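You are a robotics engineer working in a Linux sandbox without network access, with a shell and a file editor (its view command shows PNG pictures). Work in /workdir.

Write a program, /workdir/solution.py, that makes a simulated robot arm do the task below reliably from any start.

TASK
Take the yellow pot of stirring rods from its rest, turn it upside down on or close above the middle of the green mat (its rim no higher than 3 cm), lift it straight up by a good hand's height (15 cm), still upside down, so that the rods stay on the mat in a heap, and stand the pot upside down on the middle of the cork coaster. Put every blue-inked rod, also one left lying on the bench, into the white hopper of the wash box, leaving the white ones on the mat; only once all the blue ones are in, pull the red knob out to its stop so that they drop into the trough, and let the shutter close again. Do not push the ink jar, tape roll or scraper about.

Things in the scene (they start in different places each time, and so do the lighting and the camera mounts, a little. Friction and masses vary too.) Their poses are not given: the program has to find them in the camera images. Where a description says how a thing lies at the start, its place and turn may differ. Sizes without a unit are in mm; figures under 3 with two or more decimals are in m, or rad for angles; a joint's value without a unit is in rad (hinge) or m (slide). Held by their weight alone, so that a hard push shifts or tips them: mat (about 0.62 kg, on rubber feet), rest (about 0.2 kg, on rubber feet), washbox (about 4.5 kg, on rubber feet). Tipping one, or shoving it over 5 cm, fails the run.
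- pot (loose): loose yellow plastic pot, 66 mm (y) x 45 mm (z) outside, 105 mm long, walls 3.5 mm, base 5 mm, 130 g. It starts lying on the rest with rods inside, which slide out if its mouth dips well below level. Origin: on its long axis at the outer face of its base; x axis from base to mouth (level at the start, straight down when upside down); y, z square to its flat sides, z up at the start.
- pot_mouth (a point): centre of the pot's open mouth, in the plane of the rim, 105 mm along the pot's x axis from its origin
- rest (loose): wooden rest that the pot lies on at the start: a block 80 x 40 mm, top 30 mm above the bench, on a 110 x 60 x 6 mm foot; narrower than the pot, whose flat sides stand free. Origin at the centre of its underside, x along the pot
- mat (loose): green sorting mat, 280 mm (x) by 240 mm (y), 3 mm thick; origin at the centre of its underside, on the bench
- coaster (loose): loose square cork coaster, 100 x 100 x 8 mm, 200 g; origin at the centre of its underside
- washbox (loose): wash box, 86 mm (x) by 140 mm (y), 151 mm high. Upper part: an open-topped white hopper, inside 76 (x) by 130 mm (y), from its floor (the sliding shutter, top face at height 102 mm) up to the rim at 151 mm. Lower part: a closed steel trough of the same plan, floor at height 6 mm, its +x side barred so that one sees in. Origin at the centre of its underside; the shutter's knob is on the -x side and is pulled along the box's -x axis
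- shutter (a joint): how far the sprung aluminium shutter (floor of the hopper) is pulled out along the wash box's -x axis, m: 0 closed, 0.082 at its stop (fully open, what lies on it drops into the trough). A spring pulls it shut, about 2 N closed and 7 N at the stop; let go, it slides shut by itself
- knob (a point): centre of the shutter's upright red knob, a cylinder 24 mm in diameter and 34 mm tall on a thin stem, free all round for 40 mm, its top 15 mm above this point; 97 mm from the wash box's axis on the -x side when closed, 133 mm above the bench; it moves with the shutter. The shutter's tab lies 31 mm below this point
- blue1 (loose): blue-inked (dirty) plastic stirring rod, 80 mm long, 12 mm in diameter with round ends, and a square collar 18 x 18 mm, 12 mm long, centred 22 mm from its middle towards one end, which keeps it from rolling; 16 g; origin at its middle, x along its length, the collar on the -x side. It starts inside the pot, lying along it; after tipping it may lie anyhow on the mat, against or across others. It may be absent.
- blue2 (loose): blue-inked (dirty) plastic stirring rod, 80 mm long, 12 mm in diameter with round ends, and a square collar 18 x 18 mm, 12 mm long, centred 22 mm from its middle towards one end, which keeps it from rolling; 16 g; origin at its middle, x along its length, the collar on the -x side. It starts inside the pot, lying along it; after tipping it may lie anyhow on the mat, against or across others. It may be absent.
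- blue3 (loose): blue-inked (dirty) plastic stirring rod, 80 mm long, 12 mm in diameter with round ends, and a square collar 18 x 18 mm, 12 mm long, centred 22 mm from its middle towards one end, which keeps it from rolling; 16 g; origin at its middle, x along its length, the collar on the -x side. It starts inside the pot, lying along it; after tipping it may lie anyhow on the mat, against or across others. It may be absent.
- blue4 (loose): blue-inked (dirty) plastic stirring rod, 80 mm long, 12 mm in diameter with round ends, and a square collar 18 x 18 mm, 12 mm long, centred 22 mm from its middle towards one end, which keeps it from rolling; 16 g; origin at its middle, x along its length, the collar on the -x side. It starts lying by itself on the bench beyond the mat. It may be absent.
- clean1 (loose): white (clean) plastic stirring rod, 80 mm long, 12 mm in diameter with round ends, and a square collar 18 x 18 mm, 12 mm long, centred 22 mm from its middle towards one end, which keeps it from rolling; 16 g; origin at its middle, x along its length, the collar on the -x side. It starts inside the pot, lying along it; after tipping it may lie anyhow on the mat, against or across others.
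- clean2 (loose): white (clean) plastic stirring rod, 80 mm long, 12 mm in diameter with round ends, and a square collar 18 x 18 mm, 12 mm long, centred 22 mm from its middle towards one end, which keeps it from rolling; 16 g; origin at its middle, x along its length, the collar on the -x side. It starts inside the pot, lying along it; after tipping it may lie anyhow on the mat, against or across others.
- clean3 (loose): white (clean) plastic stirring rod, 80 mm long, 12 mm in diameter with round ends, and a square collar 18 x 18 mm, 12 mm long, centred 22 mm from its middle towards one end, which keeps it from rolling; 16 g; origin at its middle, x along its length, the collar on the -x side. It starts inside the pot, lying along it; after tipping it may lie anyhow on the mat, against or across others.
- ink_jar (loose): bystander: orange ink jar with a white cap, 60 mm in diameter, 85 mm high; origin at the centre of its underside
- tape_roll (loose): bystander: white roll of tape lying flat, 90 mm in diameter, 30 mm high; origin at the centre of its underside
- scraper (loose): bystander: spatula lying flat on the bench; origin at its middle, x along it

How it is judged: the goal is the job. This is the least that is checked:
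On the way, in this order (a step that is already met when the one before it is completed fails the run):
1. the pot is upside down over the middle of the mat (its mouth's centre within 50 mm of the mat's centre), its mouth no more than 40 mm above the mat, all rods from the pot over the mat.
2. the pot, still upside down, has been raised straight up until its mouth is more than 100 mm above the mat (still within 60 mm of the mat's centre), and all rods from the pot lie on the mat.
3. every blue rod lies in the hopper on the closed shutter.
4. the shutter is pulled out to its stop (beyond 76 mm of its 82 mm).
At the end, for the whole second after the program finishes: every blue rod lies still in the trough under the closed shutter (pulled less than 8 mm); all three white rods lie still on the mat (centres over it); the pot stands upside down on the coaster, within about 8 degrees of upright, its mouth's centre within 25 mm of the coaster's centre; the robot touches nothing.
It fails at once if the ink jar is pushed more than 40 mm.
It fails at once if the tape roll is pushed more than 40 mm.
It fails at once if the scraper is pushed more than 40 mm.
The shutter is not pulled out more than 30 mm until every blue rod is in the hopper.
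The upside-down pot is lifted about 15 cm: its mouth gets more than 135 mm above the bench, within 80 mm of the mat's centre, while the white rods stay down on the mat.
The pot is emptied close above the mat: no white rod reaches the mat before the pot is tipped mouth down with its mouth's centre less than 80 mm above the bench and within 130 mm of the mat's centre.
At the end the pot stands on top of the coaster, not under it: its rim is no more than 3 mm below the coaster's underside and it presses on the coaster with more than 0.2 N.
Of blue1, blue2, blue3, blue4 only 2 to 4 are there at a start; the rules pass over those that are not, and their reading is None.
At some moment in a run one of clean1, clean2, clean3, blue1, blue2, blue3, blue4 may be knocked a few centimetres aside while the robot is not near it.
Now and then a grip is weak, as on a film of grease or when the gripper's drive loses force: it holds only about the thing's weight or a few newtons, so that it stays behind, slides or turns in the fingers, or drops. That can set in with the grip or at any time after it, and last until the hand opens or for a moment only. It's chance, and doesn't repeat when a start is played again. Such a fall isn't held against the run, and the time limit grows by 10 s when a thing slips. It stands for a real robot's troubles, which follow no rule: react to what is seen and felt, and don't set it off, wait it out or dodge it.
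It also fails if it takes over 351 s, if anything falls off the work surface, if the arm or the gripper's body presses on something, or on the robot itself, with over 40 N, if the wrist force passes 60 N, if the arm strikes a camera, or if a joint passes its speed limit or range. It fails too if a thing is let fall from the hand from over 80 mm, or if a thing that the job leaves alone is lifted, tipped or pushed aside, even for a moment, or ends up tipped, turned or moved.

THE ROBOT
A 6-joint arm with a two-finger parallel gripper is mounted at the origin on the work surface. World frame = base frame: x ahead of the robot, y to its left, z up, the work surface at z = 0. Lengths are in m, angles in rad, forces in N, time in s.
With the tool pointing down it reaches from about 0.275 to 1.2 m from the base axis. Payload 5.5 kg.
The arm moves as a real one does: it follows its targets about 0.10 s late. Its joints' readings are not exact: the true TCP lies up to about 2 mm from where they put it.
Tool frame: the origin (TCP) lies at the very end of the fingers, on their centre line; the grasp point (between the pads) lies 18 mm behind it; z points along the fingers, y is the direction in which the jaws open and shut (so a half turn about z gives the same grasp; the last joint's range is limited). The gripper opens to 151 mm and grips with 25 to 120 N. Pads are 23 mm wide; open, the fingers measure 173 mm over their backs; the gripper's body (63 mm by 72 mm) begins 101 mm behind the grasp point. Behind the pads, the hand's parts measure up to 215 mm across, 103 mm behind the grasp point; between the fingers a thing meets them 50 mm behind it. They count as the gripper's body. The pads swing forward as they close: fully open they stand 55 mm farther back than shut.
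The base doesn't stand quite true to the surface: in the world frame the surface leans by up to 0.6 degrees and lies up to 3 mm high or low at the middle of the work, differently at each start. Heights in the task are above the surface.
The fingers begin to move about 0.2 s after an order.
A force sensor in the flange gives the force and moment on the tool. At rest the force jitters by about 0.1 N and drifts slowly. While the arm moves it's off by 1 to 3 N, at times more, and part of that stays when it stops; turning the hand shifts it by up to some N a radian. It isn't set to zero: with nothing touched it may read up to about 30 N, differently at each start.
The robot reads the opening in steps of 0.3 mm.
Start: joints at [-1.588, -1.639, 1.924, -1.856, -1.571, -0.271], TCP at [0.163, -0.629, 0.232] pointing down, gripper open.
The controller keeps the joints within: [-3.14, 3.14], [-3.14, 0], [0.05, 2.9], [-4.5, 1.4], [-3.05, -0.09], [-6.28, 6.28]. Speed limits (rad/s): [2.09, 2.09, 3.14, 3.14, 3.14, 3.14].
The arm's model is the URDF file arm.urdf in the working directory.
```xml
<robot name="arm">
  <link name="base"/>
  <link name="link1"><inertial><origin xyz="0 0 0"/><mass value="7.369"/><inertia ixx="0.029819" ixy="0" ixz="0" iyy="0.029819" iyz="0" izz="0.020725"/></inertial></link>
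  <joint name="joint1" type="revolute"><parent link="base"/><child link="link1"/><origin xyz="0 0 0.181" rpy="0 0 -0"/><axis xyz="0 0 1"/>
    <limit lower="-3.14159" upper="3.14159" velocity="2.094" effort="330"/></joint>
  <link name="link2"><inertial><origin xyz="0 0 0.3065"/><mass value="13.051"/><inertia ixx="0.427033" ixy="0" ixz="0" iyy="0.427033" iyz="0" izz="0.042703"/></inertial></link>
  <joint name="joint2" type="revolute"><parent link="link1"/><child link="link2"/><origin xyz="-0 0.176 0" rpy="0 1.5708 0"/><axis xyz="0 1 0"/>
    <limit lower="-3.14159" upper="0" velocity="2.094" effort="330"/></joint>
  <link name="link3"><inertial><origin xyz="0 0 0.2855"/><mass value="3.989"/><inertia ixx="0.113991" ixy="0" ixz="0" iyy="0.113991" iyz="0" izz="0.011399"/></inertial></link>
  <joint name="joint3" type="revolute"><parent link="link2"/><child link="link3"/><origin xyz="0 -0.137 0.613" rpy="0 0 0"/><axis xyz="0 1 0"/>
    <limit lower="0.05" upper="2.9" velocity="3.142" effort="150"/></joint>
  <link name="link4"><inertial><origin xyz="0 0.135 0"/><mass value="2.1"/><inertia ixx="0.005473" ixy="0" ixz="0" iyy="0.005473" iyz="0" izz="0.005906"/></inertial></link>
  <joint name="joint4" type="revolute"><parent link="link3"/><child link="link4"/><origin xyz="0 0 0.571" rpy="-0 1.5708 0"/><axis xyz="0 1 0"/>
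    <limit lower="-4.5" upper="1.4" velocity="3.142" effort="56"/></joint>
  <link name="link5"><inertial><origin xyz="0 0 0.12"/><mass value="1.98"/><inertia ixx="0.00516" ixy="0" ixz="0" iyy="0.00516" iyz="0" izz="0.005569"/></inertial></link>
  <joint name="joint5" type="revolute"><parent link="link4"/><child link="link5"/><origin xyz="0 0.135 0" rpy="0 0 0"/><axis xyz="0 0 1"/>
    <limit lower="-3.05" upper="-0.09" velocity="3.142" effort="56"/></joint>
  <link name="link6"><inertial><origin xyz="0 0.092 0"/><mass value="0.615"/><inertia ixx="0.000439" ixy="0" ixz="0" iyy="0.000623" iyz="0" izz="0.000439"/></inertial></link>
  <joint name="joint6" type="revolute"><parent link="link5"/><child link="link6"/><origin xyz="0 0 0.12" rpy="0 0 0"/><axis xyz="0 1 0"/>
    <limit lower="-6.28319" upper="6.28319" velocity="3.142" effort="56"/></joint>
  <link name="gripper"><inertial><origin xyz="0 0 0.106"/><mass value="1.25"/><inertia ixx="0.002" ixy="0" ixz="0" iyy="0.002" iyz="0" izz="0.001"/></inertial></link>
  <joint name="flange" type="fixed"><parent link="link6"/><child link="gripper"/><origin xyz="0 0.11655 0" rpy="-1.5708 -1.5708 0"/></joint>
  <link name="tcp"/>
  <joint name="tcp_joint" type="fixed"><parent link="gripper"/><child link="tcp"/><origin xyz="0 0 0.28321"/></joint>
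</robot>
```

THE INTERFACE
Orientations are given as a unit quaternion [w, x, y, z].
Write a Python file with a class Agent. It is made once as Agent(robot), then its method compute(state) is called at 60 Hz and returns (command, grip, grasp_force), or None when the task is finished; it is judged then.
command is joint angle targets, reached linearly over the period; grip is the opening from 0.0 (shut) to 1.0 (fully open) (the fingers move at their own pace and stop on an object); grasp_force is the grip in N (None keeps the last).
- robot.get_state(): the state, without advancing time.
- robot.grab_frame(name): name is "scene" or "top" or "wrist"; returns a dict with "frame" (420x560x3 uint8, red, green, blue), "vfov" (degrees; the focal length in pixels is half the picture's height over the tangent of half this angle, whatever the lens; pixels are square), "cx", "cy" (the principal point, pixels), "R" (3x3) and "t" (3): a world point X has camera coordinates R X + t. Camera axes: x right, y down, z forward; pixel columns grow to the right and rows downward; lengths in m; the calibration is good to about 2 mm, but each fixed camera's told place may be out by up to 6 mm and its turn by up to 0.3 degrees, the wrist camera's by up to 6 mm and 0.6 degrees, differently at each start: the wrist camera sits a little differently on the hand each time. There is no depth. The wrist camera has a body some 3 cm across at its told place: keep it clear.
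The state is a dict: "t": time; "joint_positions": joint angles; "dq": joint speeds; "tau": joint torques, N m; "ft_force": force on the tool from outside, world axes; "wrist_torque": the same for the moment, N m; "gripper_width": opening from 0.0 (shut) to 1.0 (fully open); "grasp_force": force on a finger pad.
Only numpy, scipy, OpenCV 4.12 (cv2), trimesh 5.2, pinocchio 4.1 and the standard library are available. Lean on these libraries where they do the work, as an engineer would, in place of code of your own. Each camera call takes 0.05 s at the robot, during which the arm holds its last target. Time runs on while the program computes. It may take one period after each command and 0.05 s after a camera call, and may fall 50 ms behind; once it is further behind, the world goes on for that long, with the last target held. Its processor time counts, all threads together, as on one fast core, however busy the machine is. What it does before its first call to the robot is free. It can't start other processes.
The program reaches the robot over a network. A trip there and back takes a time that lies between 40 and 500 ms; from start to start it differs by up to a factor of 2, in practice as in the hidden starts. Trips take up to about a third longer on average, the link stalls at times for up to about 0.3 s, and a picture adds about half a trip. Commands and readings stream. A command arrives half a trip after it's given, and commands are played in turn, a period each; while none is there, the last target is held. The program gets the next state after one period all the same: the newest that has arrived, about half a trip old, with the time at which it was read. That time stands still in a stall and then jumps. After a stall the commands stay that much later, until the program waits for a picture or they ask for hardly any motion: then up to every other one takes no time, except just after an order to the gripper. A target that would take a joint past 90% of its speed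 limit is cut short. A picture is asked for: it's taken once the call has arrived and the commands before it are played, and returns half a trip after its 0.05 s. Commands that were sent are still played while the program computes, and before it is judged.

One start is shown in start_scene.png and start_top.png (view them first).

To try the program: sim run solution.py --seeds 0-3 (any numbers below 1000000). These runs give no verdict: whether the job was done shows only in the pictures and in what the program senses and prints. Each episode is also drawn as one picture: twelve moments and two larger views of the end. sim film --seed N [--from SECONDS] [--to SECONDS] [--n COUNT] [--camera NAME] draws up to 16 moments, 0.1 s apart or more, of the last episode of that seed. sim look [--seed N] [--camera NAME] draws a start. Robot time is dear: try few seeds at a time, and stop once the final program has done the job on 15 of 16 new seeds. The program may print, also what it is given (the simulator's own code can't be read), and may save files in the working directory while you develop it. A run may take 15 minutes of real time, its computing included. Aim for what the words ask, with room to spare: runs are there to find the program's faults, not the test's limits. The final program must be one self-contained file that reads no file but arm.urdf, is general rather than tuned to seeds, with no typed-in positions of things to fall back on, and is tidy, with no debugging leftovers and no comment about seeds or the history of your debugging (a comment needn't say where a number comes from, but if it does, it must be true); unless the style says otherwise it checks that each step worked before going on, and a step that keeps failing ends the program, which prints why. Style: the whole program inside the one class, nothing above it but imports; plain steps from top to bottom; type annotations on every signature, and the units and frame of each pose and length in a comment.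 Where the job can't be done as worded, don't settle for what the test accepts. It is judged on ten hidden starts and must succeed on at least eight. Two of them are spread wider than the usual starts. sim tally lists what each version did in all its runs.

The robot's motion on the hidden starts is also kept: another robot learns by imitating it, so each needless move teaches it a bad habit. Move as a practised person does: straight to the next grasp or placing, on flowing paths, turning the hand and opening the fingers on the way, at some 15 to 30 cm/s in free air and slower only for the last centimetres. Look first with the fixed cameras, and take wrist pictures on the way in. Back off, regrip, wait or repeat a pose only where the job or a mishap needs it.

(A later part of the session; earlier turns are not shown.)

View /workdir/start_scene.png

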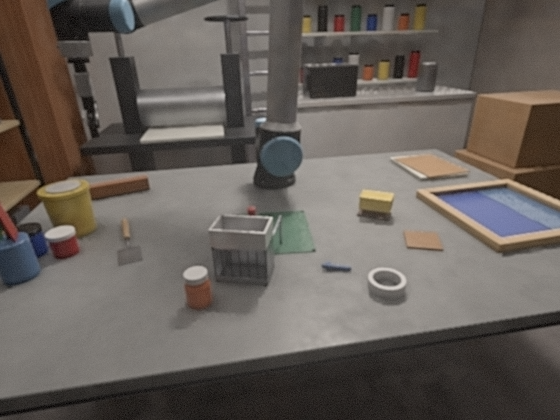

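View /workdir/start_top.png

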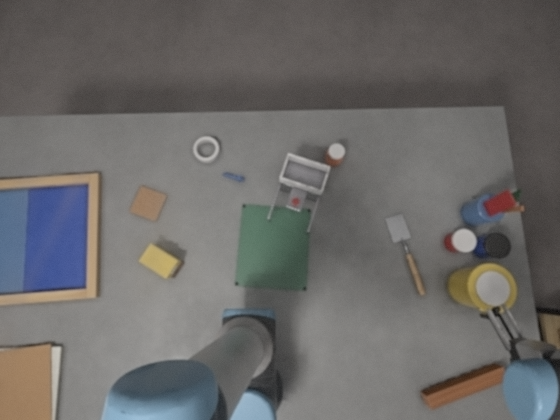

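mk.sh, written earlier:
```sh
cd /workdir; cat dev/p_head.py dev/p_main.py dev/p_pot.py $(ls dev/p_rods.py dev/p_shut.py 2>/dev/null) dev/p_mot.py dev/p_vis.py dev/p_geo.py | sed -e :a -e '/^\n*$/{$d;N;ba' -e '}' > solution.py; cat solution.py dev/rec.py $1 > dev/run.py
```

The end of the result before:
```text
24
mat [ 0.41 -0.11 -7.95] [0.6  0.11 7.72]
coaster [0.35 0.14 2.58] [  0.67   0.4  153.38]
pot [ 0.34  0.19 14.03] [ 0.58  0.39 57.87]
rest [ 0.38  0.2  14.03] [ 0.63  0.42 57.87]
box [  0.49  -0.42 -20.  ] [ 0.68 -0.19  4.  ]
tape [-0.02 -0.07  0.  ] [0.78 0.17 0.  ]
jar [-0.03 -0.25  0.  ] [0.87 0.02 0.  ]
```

```bash
cd /workdir && cat > dev/t10.py <<'E'
from t3 import *
L,q0,p0=pickle.load(open('data/layouts.pk','rb')); rng=np.random.default_rng(1); U=rng.uniform; a.bench=np.zeros(3)
a.state={'gripper_width':.43,'t':0}
def foot(P,k):
    B={'mat':a.MAT,'coaster':a.COASTER,'rest':np.array([[-.055,-.035,0],[.055,.035,0]]),'box':np.array([[-.168,-.072,0],[.043,.072,0]]),'tape':np.array([[-.04,-.04,0],[.04,.04,0]]),'jar':np.array([[-.028,-.028,0],[.028,.028,0]])}[k]
    m={'mat':.003,'box':.003}.get(k,.015)
    return np.float32(cv2.convexHull(np.float32(a.apply(P[k],a.corners(B+[[-m,-m,0],[m,m,0]]))[:,:2]*100)))
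def rnd():
    while True:
        ob=lambda x,y,d=(0,0): a.on_bench(np.array([U(*x),U(*y)]),np.radians(U(*d)))
        P=dict(mat=ob((.38,.64),(-.14,.14),(-15,15)),coaster=ob((.32,.72),(.1,.44),(0,90)),rest=ob((.34,.66),(.16,.45),(0,70)),box=ob((.45,.72),(-.45,-.16),(-30,15)),tape=ob((.6,.82),(0,.22)),jar=ob((.66,.88),(-.25,0)))
        K=list(P)
        if all(cv2.intersectConvexConvex(foot(P,i),foot(P,j))[0]==0 for n,i in enumerate(K) for j in K[:n]):
            P['pot']=P['rest']@a.placement([-.0525,0,.0525]); return P
def go(legs,ign):
    g=9;last=a.pose
    for p,_ in legs:
        for x in a.between(last,p,.03):
            a.joints=a.solve(x,a.joints,.08); a.require(a.joints is not None,'reach'); g=min(g,a.clearance(x,.065,a.joints,ign))
        last=a.pose=p
    return g
out=[];N=0
for P in [P for P in L if P['tape'][0,3]>.3 and P['jar'][0,3]>.3]+[rnd() for _ in range(200)]:
    a.places=dict(P); a.pot_box=a.POT; a.joints,a.pose=q0,p0; a.load=np.zeros((0,3)); a.held_width=.065; st='grasp'; N+=1
    try:
        g=a.pot_grasp(); go([(g,1)],['pot','rest']); g0=a.clearance(g,.098,a.joints,['pot','rest']); a.hold_pot(a.hand_placement(g),P['pot']); y0=g[3]
        st='pour'; y=a.best_yaw(a.pouring_poses,a.pouring_cost); lifted=a.shifted(a.pose,.045); over=a.shifted(a.pouring_poses(y)[0],.025)
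        st='carry'; g1=go([(lifted,1),*a.route(lifted,over,.065,ignore=['pot','rest'])],['pot','rest']); g2=go([(p,1) for p in a.pouring_poses(y)],['pot'])
        st='lift'; go([(a.shifted(a.pose,.15),1)],['pot'])
        st='coaster'; y2=a.best_yaw(a.coaster_poses,a.turning_cost); o=a.coaster_poses(y2); st='carry2'; g3=go(a.route(a.pose,o[0],.065,ignore=['pot'])+[(o[2],1)],['pot']); g4=a.clearance(a.pose,.096,a.joints,['pot'])
        st='away'; go([(a.shifted(a.pose,.045,.06),1)],['pot'])
        out.append([g0,g1,g2,g3,g4,np.degrees(y-y0),np.degrees(y2-y)])
    except a.Failure as e: print(N,st,e,{k:(*P[k][:2,3].round(2).tolist(),round(np.degrees(a.yaw_of(P[k][:3,0])))) for k in('mat','box','rest','coaster')})
out=np.array(out); print(N,len(out)); print(np.percentile(out,[0,2,10,50,90,100],axis=0).round(3))
E
python3 dev/t10.py; python3 - <<'E'
import sys; sys.path.insert(0,'dev')
from t3 import *
for fn in glob.glob('data/old/r_179922*')+glob.glob('data/r_*'):
    S,F=load(fn); T=[g for g in F if g['tag']=='take_pot']; o=[]
    for f in F:
        if f['name']!='wrist' and T and 'jar' in T[0]['ctx']['places']:
            if f['tag']=='survey': f['ctx']=T[0]['ctx']
            v=V(f); v.joints=f['q']; o.append((f['name'][0],round(f['st']['t']),[p.place[:2].round(2).tolist() for p in a.blue_patches(v)]))
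    if o: print(fn[-8:],o)
E
```

```text
64 away reach {'mat': (0.45, 0.01, -1), 'box': (0.71, -0.31, 14), 'rest': (0.36, 0.28, 69), 'coaster': (0.71, 0.43, 66)}
92 away reach {'mat': (0.46, -0.07, 11), 'box': (0.7, -0.41, 13), 'rest': (0.48, 0.32, 45), 'coaster': (0.7, 0.44, 76)}
143 away reach {'mat': (0.42, -0.13, -12), 'box': (0.5, -0.41, -25), 'rest': (0.37, 0.35, 65), 'coaster': (0.71, 0.41, 87)}
157 away reach {'mat': (0.61, -0.02, 9), 'box': (0.72, -0.36, -23), 'rest': (0.36, 0.23, 20), 'coaster': (0.71, 0.42, 57)}
205 away reach {'mat': (0.47, -0.1, 2), 'box': (0.6, -0.38, 2), 'rest': (0.39, 0.3, 24), 'coaster': (0.71, 0.41, 41)}
222 217
[[  0.031   0.025   0.022   0.028   0.032 -40.      0.   ]
 [  0.052   0.034   0.029   0.031   0.034 -20.      0.   ]
 [  0.1     0.058   0.055   0.04    0.041 -10.      0.   ]
 [  0.23    0.116   0.097   0.062   0.069   0.      0.   ]
 [  0.351   0.19    0.125   0.108   0.126  20.      0.   ]
 [  0.471   0.258   0.194   0.184   0.204  50.      0.   ]]
a7f7.pkl [('t', 0, [[0.63, -0.03]]), ('t', 54, []), ('s', 54, [])]
6516.pkl [('t', 0, []), ('t', 36, [])]
af1b.pkl [('t', 0, [[0.6, 0.1]]), ('t', 74, []), ('s', 74, [])]
cca9.pkl [('t', 0, [[0.61, 0.09]])]
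93e5.pkl [('t', 0, [[0.68, -0.01]]), ('s', 0, [[0.68, -0.01]]), ('s', 52, []), ('t', 52, [])]
29cd.pkl [('t', 0, [[0.69, -0.15]]), ('s', 0, [[0.7, -0.13]]), ('s', 68, []), ('t', 68, [])]
a038.pkl [('t', 0, []), ('t', 40, [])]
4e2d.pkl [('t', 0, [[0.66, 0.02]])]
0a38.pkl [('t', 0, [[0.66, 0.13]]), ('t', 51, [])]
d5f8.pkl [('t', 0, [[0.69, -0.06]]), ('t', 34, []), ('s', 34, [])]
4ef0.pkl [('t', 0, [[0.68, -0.01]]), ('t', 51, []), ('s', 51, [])]
dfc3.pkl [('t', 0, []), ('t', 54, [])]
59eb.pkl [('t', 0, []), ('t', 45, []), ('t', 49, [])]
ca97.pkl [('t', 0, [[0.68, -0.02]]), ('s', 0, [[0.69, -0.02]]), ('s', 73, []), ('t', 73, [])]
e68d.pkl [('t', 0, [[0.67, -0.14]]), ('t', 34, [])]
1248.pkl [('t', 0, []), ('t', 42, [])]
df1d.pkl [('t', 0, [[0.68, -0.04]]), ('t', 61, []), ('s', 61, [])]
432e.pkl [('t', 0, [[0.63, -0.01]]), ('t', 36, [])]
b4f4.pkl [('t', 0, [[0.71, -0.01]])]
dbf7.pkl [('t', 0, [[0.67, 0.06]]), ('t', 44, [[0.53, -0.1]]), ('s', 44, [[0.52, -0.1]])]
d87d.pkl [('t', 0, [])]
```

```bash
cd /workdir && python3 - <<'E'
import sys; sys.path.insert(0,'dev'); from ed import *
sub('p_pot.py','''        """Hand poses with the pot upside down 4 cm''','    def hold_pot','''        """Hand poses that stand the pot on the coaster: over it, near it, down, and away again."""
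        middle = self.apply(self.places["coaster"], self.COASTER[1] * self.UP)
        down = self.pot_pose(self.pot_box[1] * [1, 0, 0], middle, yaw, np.pi / 2)
        return [self.shifted(down, up, back)
                for up, back in ((0.04, 0), (0.003, 0), (0, 0), (0.045, 0.06))]

''')
rep('p_pot.py','_, near, down = self.coaster_poses(yaw)','_, near, down, away = self.coaster_poses(yaw)')
rep('p_pot.py','[(self.shifted(self.pose, 0.045, 0.06), 0.2)]','[(away, 0.2)]')
E
sh dev/mk.sh; python3 dev/t10.py; python3 - <<'E'
import sys; sys.path.insert(0,'dev')
from t3 import *
L,q0,p0=pickle.load(open('data/layouts.pk','rb'))
for z in (0,.1,.18,.26):
    q=q0
    for r in np.arange(.5,.1,-.005):
        q2=a.solve(np.array([r,0,z,1,0]),q,.08)
        if q2 is None: break
        q=q2
    print(z,round(r,3),q.round(2))
def down(): print('DOWN',end=' '); return; yield
a.set_pot_down=down; a.sight_mat_dots=lambda v:None
for fn in glob.glob('data/old/r_179922[123]*')+glob.glob('data/r_*'):
  S,F=load(fn)
  for f in [f for f in F if f['tag']=='measure_pot_in_hand'][:3]:
    hard=any(k in fn for k in('d87d','4e2d','4ef0'))
    for turn,slid in((0,0),(.15,0),(-.35,0),(.6,0),(0,.008),(0,.022),(.2,.015),(0,.035))[:8 if hard else 1]:
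        v=V(f); P=a.pads(a.held_width); H=a.pot_in_hand; t=time.time()
        a.hold_pot(v.tool,v.tool@a.placement(P,[0,turn,0])@a.placement(-P)@np.linalg.inv(v.tool)@a.placement(slid*a.UP)@v.tool@H)
        for _ in a.measure_pot_in_hand(): pass
        print('%.0f/%.0f/%.1f'%(np.degrees(a.level_lean()),np.linalg.norm((a.pot_in_hand-H)[:3,3])*1e3,time.time()-t),end='  ')
    if hard: print(fn[-8:])
  for f in F:
        if f['tag']=='stand_pot_on_coaster':
            v=V(f); i=[k for k,s in enumerate(S) if 'stand_pot_on_coaster' in s[4] and 'open_fingers' in s[4] and s[0]['t']<f['st']['t']][-1]
            p,s=a.fit_pot(v,a.hand_placement(S[i][3])@a.pot_in_hand,[2,5,5],[.03]*3,16); print('stand',round(s,2),round(a.pot_overlap(v,p),2),p[2,0].round(3))
E
```

```text
222 222
[[  0.031   0.025   0.022   0.028   0.032 -40.    -30.   ]
 [  0.052   0.034   0.029   0.031   0.034 -20.      0.   ]
 [  0.1     0.058   0.054   0.04    0.041 -10.      0.   ]
 [  0.232   0.116   0.097   0.062   0.07    0.      0.   ]
 [  0.35    0.191   0.125   0.11    0.133  19.      0.   ]
 [  0.471   0.258   0.194   0.184   0.247  50.     20.   ]]
0 0.18 [-1.22 -3.02  2.76 -1.31 -1.57  0.92]
0.1 0.17 [-1.46 -3.04  2.57 -1.1  -1.57  0.68]
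0.18 0.17 [-1.46 -2.94  2.44 -1.06 -1.57  0.68]
0.26 0.17 [-1.46 -2.85  2.29 -1.02 -1.57  0.68]
19/3/0.1  19/1/0.1  19/0/0.1  stand 0.97 0.97 -1.0
20/1/0.1  21/0/0.1  20/1/0.1  stand 0.88 0.96 -1.0
20/1/0.1  19/1/0.1  19/0/0.1  stand 0.76 0.96 -1.0
19/2/0.1  20/2/0.1  21/1/0.1  stand 1.0 0.93 -1.0
23/3/0.1  22/0/0.1  22/0/0.1  stand 0.97 0.97 -1.0
20/1/0.1  20/1/0.1  20/1/0.1  20/1/0.5  20/1/0.1  20/1/0.1  20/1/0.1  20/1/0.2  4e2d.pkl
19/2/0.1  19/2/0.1  17/2/0.1  19/2/0.8  18/2/0.1  19/2/0.1  19/2/0.1  19/2/0.2  4e2d.pkl
19/0/0.1  19/0/0.1  19/0/0.2  19/0/0.8  19/0/0.1  19/0/0.1  20/1/0.1  19/0/0.2  4e2d.pkl
stand 0.17 0.09 -0.999
stand 0.92 0.96 -1.0
21/1/0.1  22/1/0.1  22/0/0.1  stand 0.96 0.96 -1.0
21/1/0.1  21/1/0.1  20/1/0.1  21/1/0.5  21/1/0.1  21/1/0.1  21/1/0.1  21/1/0.1  4ef0.pkl
20/1/0.1  20/1/0.1  20/1/0.1  20/1/0.7  20/1/0.1  20/1/0.1  20/1/0.1  20/1/0.1  4ef0.pkl
20/0/0.1  20/0/0.1  20/0/0.2  20/0/0.8  20/0/0.1  20/0/0.1  20/0/0.1  20/0/0.2  4ef0.pkl
stand 0.64 0.95 -1.0
20/1/0.1  20/1/0.1  23/6/0.1  stand 0.84 0.98 -1.0
20/1/0.1  21/1/0.1  22/0/0.1  stand 0.88 0.95 -1.0
20/1/0.1  19/1/0.1  19/1/0.1  stand 0.96 0.95 -1.0
21/1/0.1  21/1/0.1  20/1/0.1  21/1/0.5  21/1/0.1  21/1/0.1  21/1/0.1  21/1/0.2  d87d.pkl
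22/2/0.1  22/1/0.1  16/4/0.1  23/1/0.8  22/1/0.1  22/1/0.1  22/1/0.5  22/1/0.2  d87d.pkl
21/1/0.1  21/0/0.5  19/1/0.1  20/0/1.2  21/1/0.1  21/0/0.1  21/12/0.1  21/0/0.1  d87d.pkl
stand 0.99 0.9 -1.0
```

```bash
cd /workdir && mv data/r_* data/old/; awk 'length>100' solution.py; md5sum solution.py; cat > dev/ends.py <<'E'
import sys,cv2,glob,os,subprocess,numpy as np
ims=[]
for s in sys.argv[1:]:
    fn=max(glob.glob(f'/workdir/pics/film_*_{s}.png'),key=os.path.getmtime); im=cv2.imread(fn)
    a=cv2.resize(im[450+65:450+200,900+50:900+275],(750,450),interpolation=cv2.INTER_CUBIC)
    b=np.hstack([a,im[675:]]); cv2.putText(b,s,(10,440),0,1,(0,0,255),2); ims.append(b)
cv2.imwrite('/workdir/m.png',np.vstack(ims))
E
sim run solution.py --seeds 200-201; python3 dev/ends.py 200 201
```

View /workdir/m.png

```text
a95475dfeccb97f4bbc84bc94382969b  solution.py
seed 200: ran (54.23 s, 0.45 s of it while the program computed)
  peaks (forces smoothed over 0.04 s; joint_speed as a share of its limit): {'wrist_N': 27.88, 'joint_speed': 0.61}
  printed:
    52.6 s: done; the blue rods are in the trough and the pot stands on the coaster.
seed 201: ran (59.44 s, 0.8 s of it while the program computed)
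  peaks (forces smoothed over 0.04 s; joint_speed as a share of its limit): {'wrist_N': 15.93, 'joint_speed': 0.6}
  printed:
    57.9 s: done; the blue rods are in the trough and the pot stands on the coaster.
seed 200 drawn, picture: /workdir/pics/film_51_200.png
seed 201 drawn, picture: /workdir/pics/film_51_201.png
2 run
```

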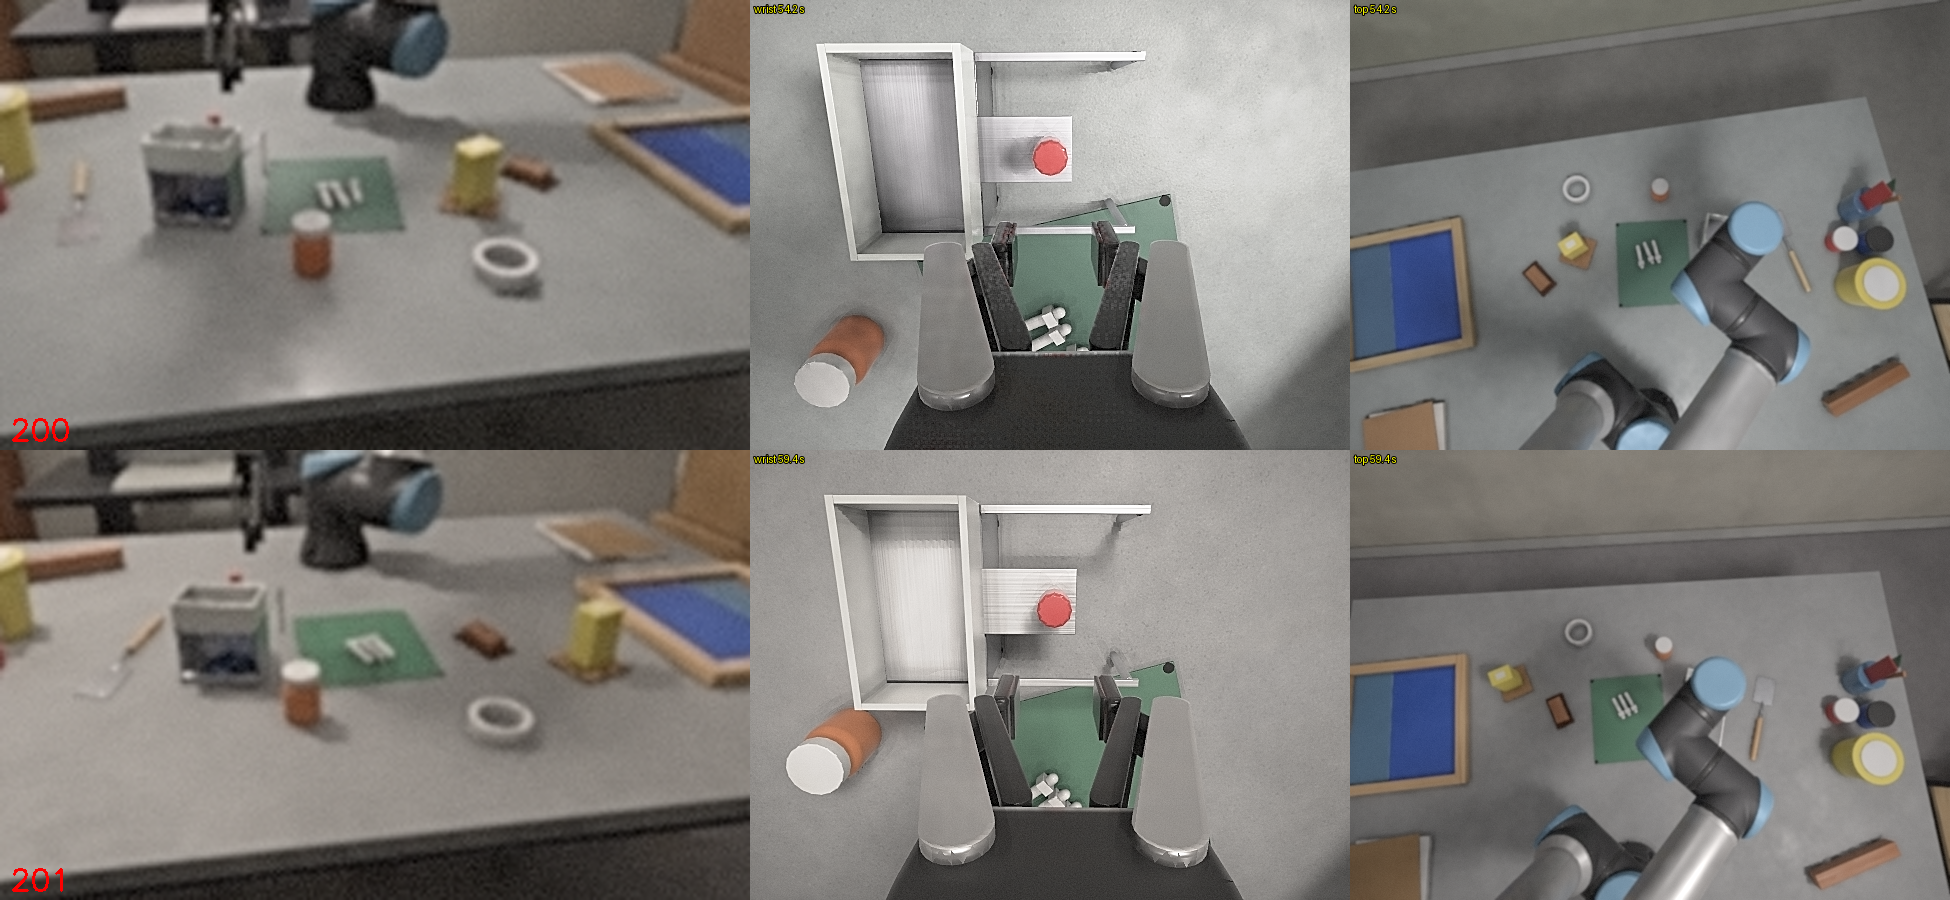

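```bash
cd /workdir && sim run solution.py --seeds 300-303; python3 dev/ends.py 300 301 302 303
```

View /workdir/m.png

```text
seed 300: ran (44.83 s, 0.53 s of it while the program computed)
  peaks (forces smoothed over 0.04 s; joint_speed as a share of its limit): {'wrist_N': 24.96, 'joint_speed': 0.55}
  printed:
    43.3 s: done; the blue rods are in the trough and the pot stands on the coaster.
seed 301: ran (42.98 s, 0.34 s of it while the program computed)
  peaks (forces smoothed over 0.04 s; joint_speed as a share of its limit): {'wrist_N': 15.5, 'joint_speed': 0.59}
  printed:
    41.5 s: done; the blue rods are in the trough and the pot stands on the coaster.
seed 302: ran (43.68 s, 0.44 s of it while the program computed)
  peaks (forces smoothed over 0.04 s; joint_speed as a share of its limit): {'wrist_N': 15.98, 'joint_speed': 0.66}
  printed:
    42.1 s: done; the blue rods are in the trough and the pot stands on the coaster.
seed 303: ran (69.2 s, 0.74 s of it while the program computed)
  peaks (forces smoothed over 0.04 s; joint_speed as a share of its limit): {'wrist_N': 32.68, 'joint_speed': 0.67}
  printed:
    53.3 s: the blue rod is not held; looking for it.
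    67.6 s: done; the blue rods are in the trough and the pot stands on the coaster.
seed 300 drawn, picture: /workdir/pics/film_55_300.png
seed 301 drawn, picture: /workdir/pics/film_55_301.png
seed 302 drawn, picture: /workdir/pics/film_55_302.png
seed 303 drawn, picture: /workdir/pics/film_55_303.png
4 run
```

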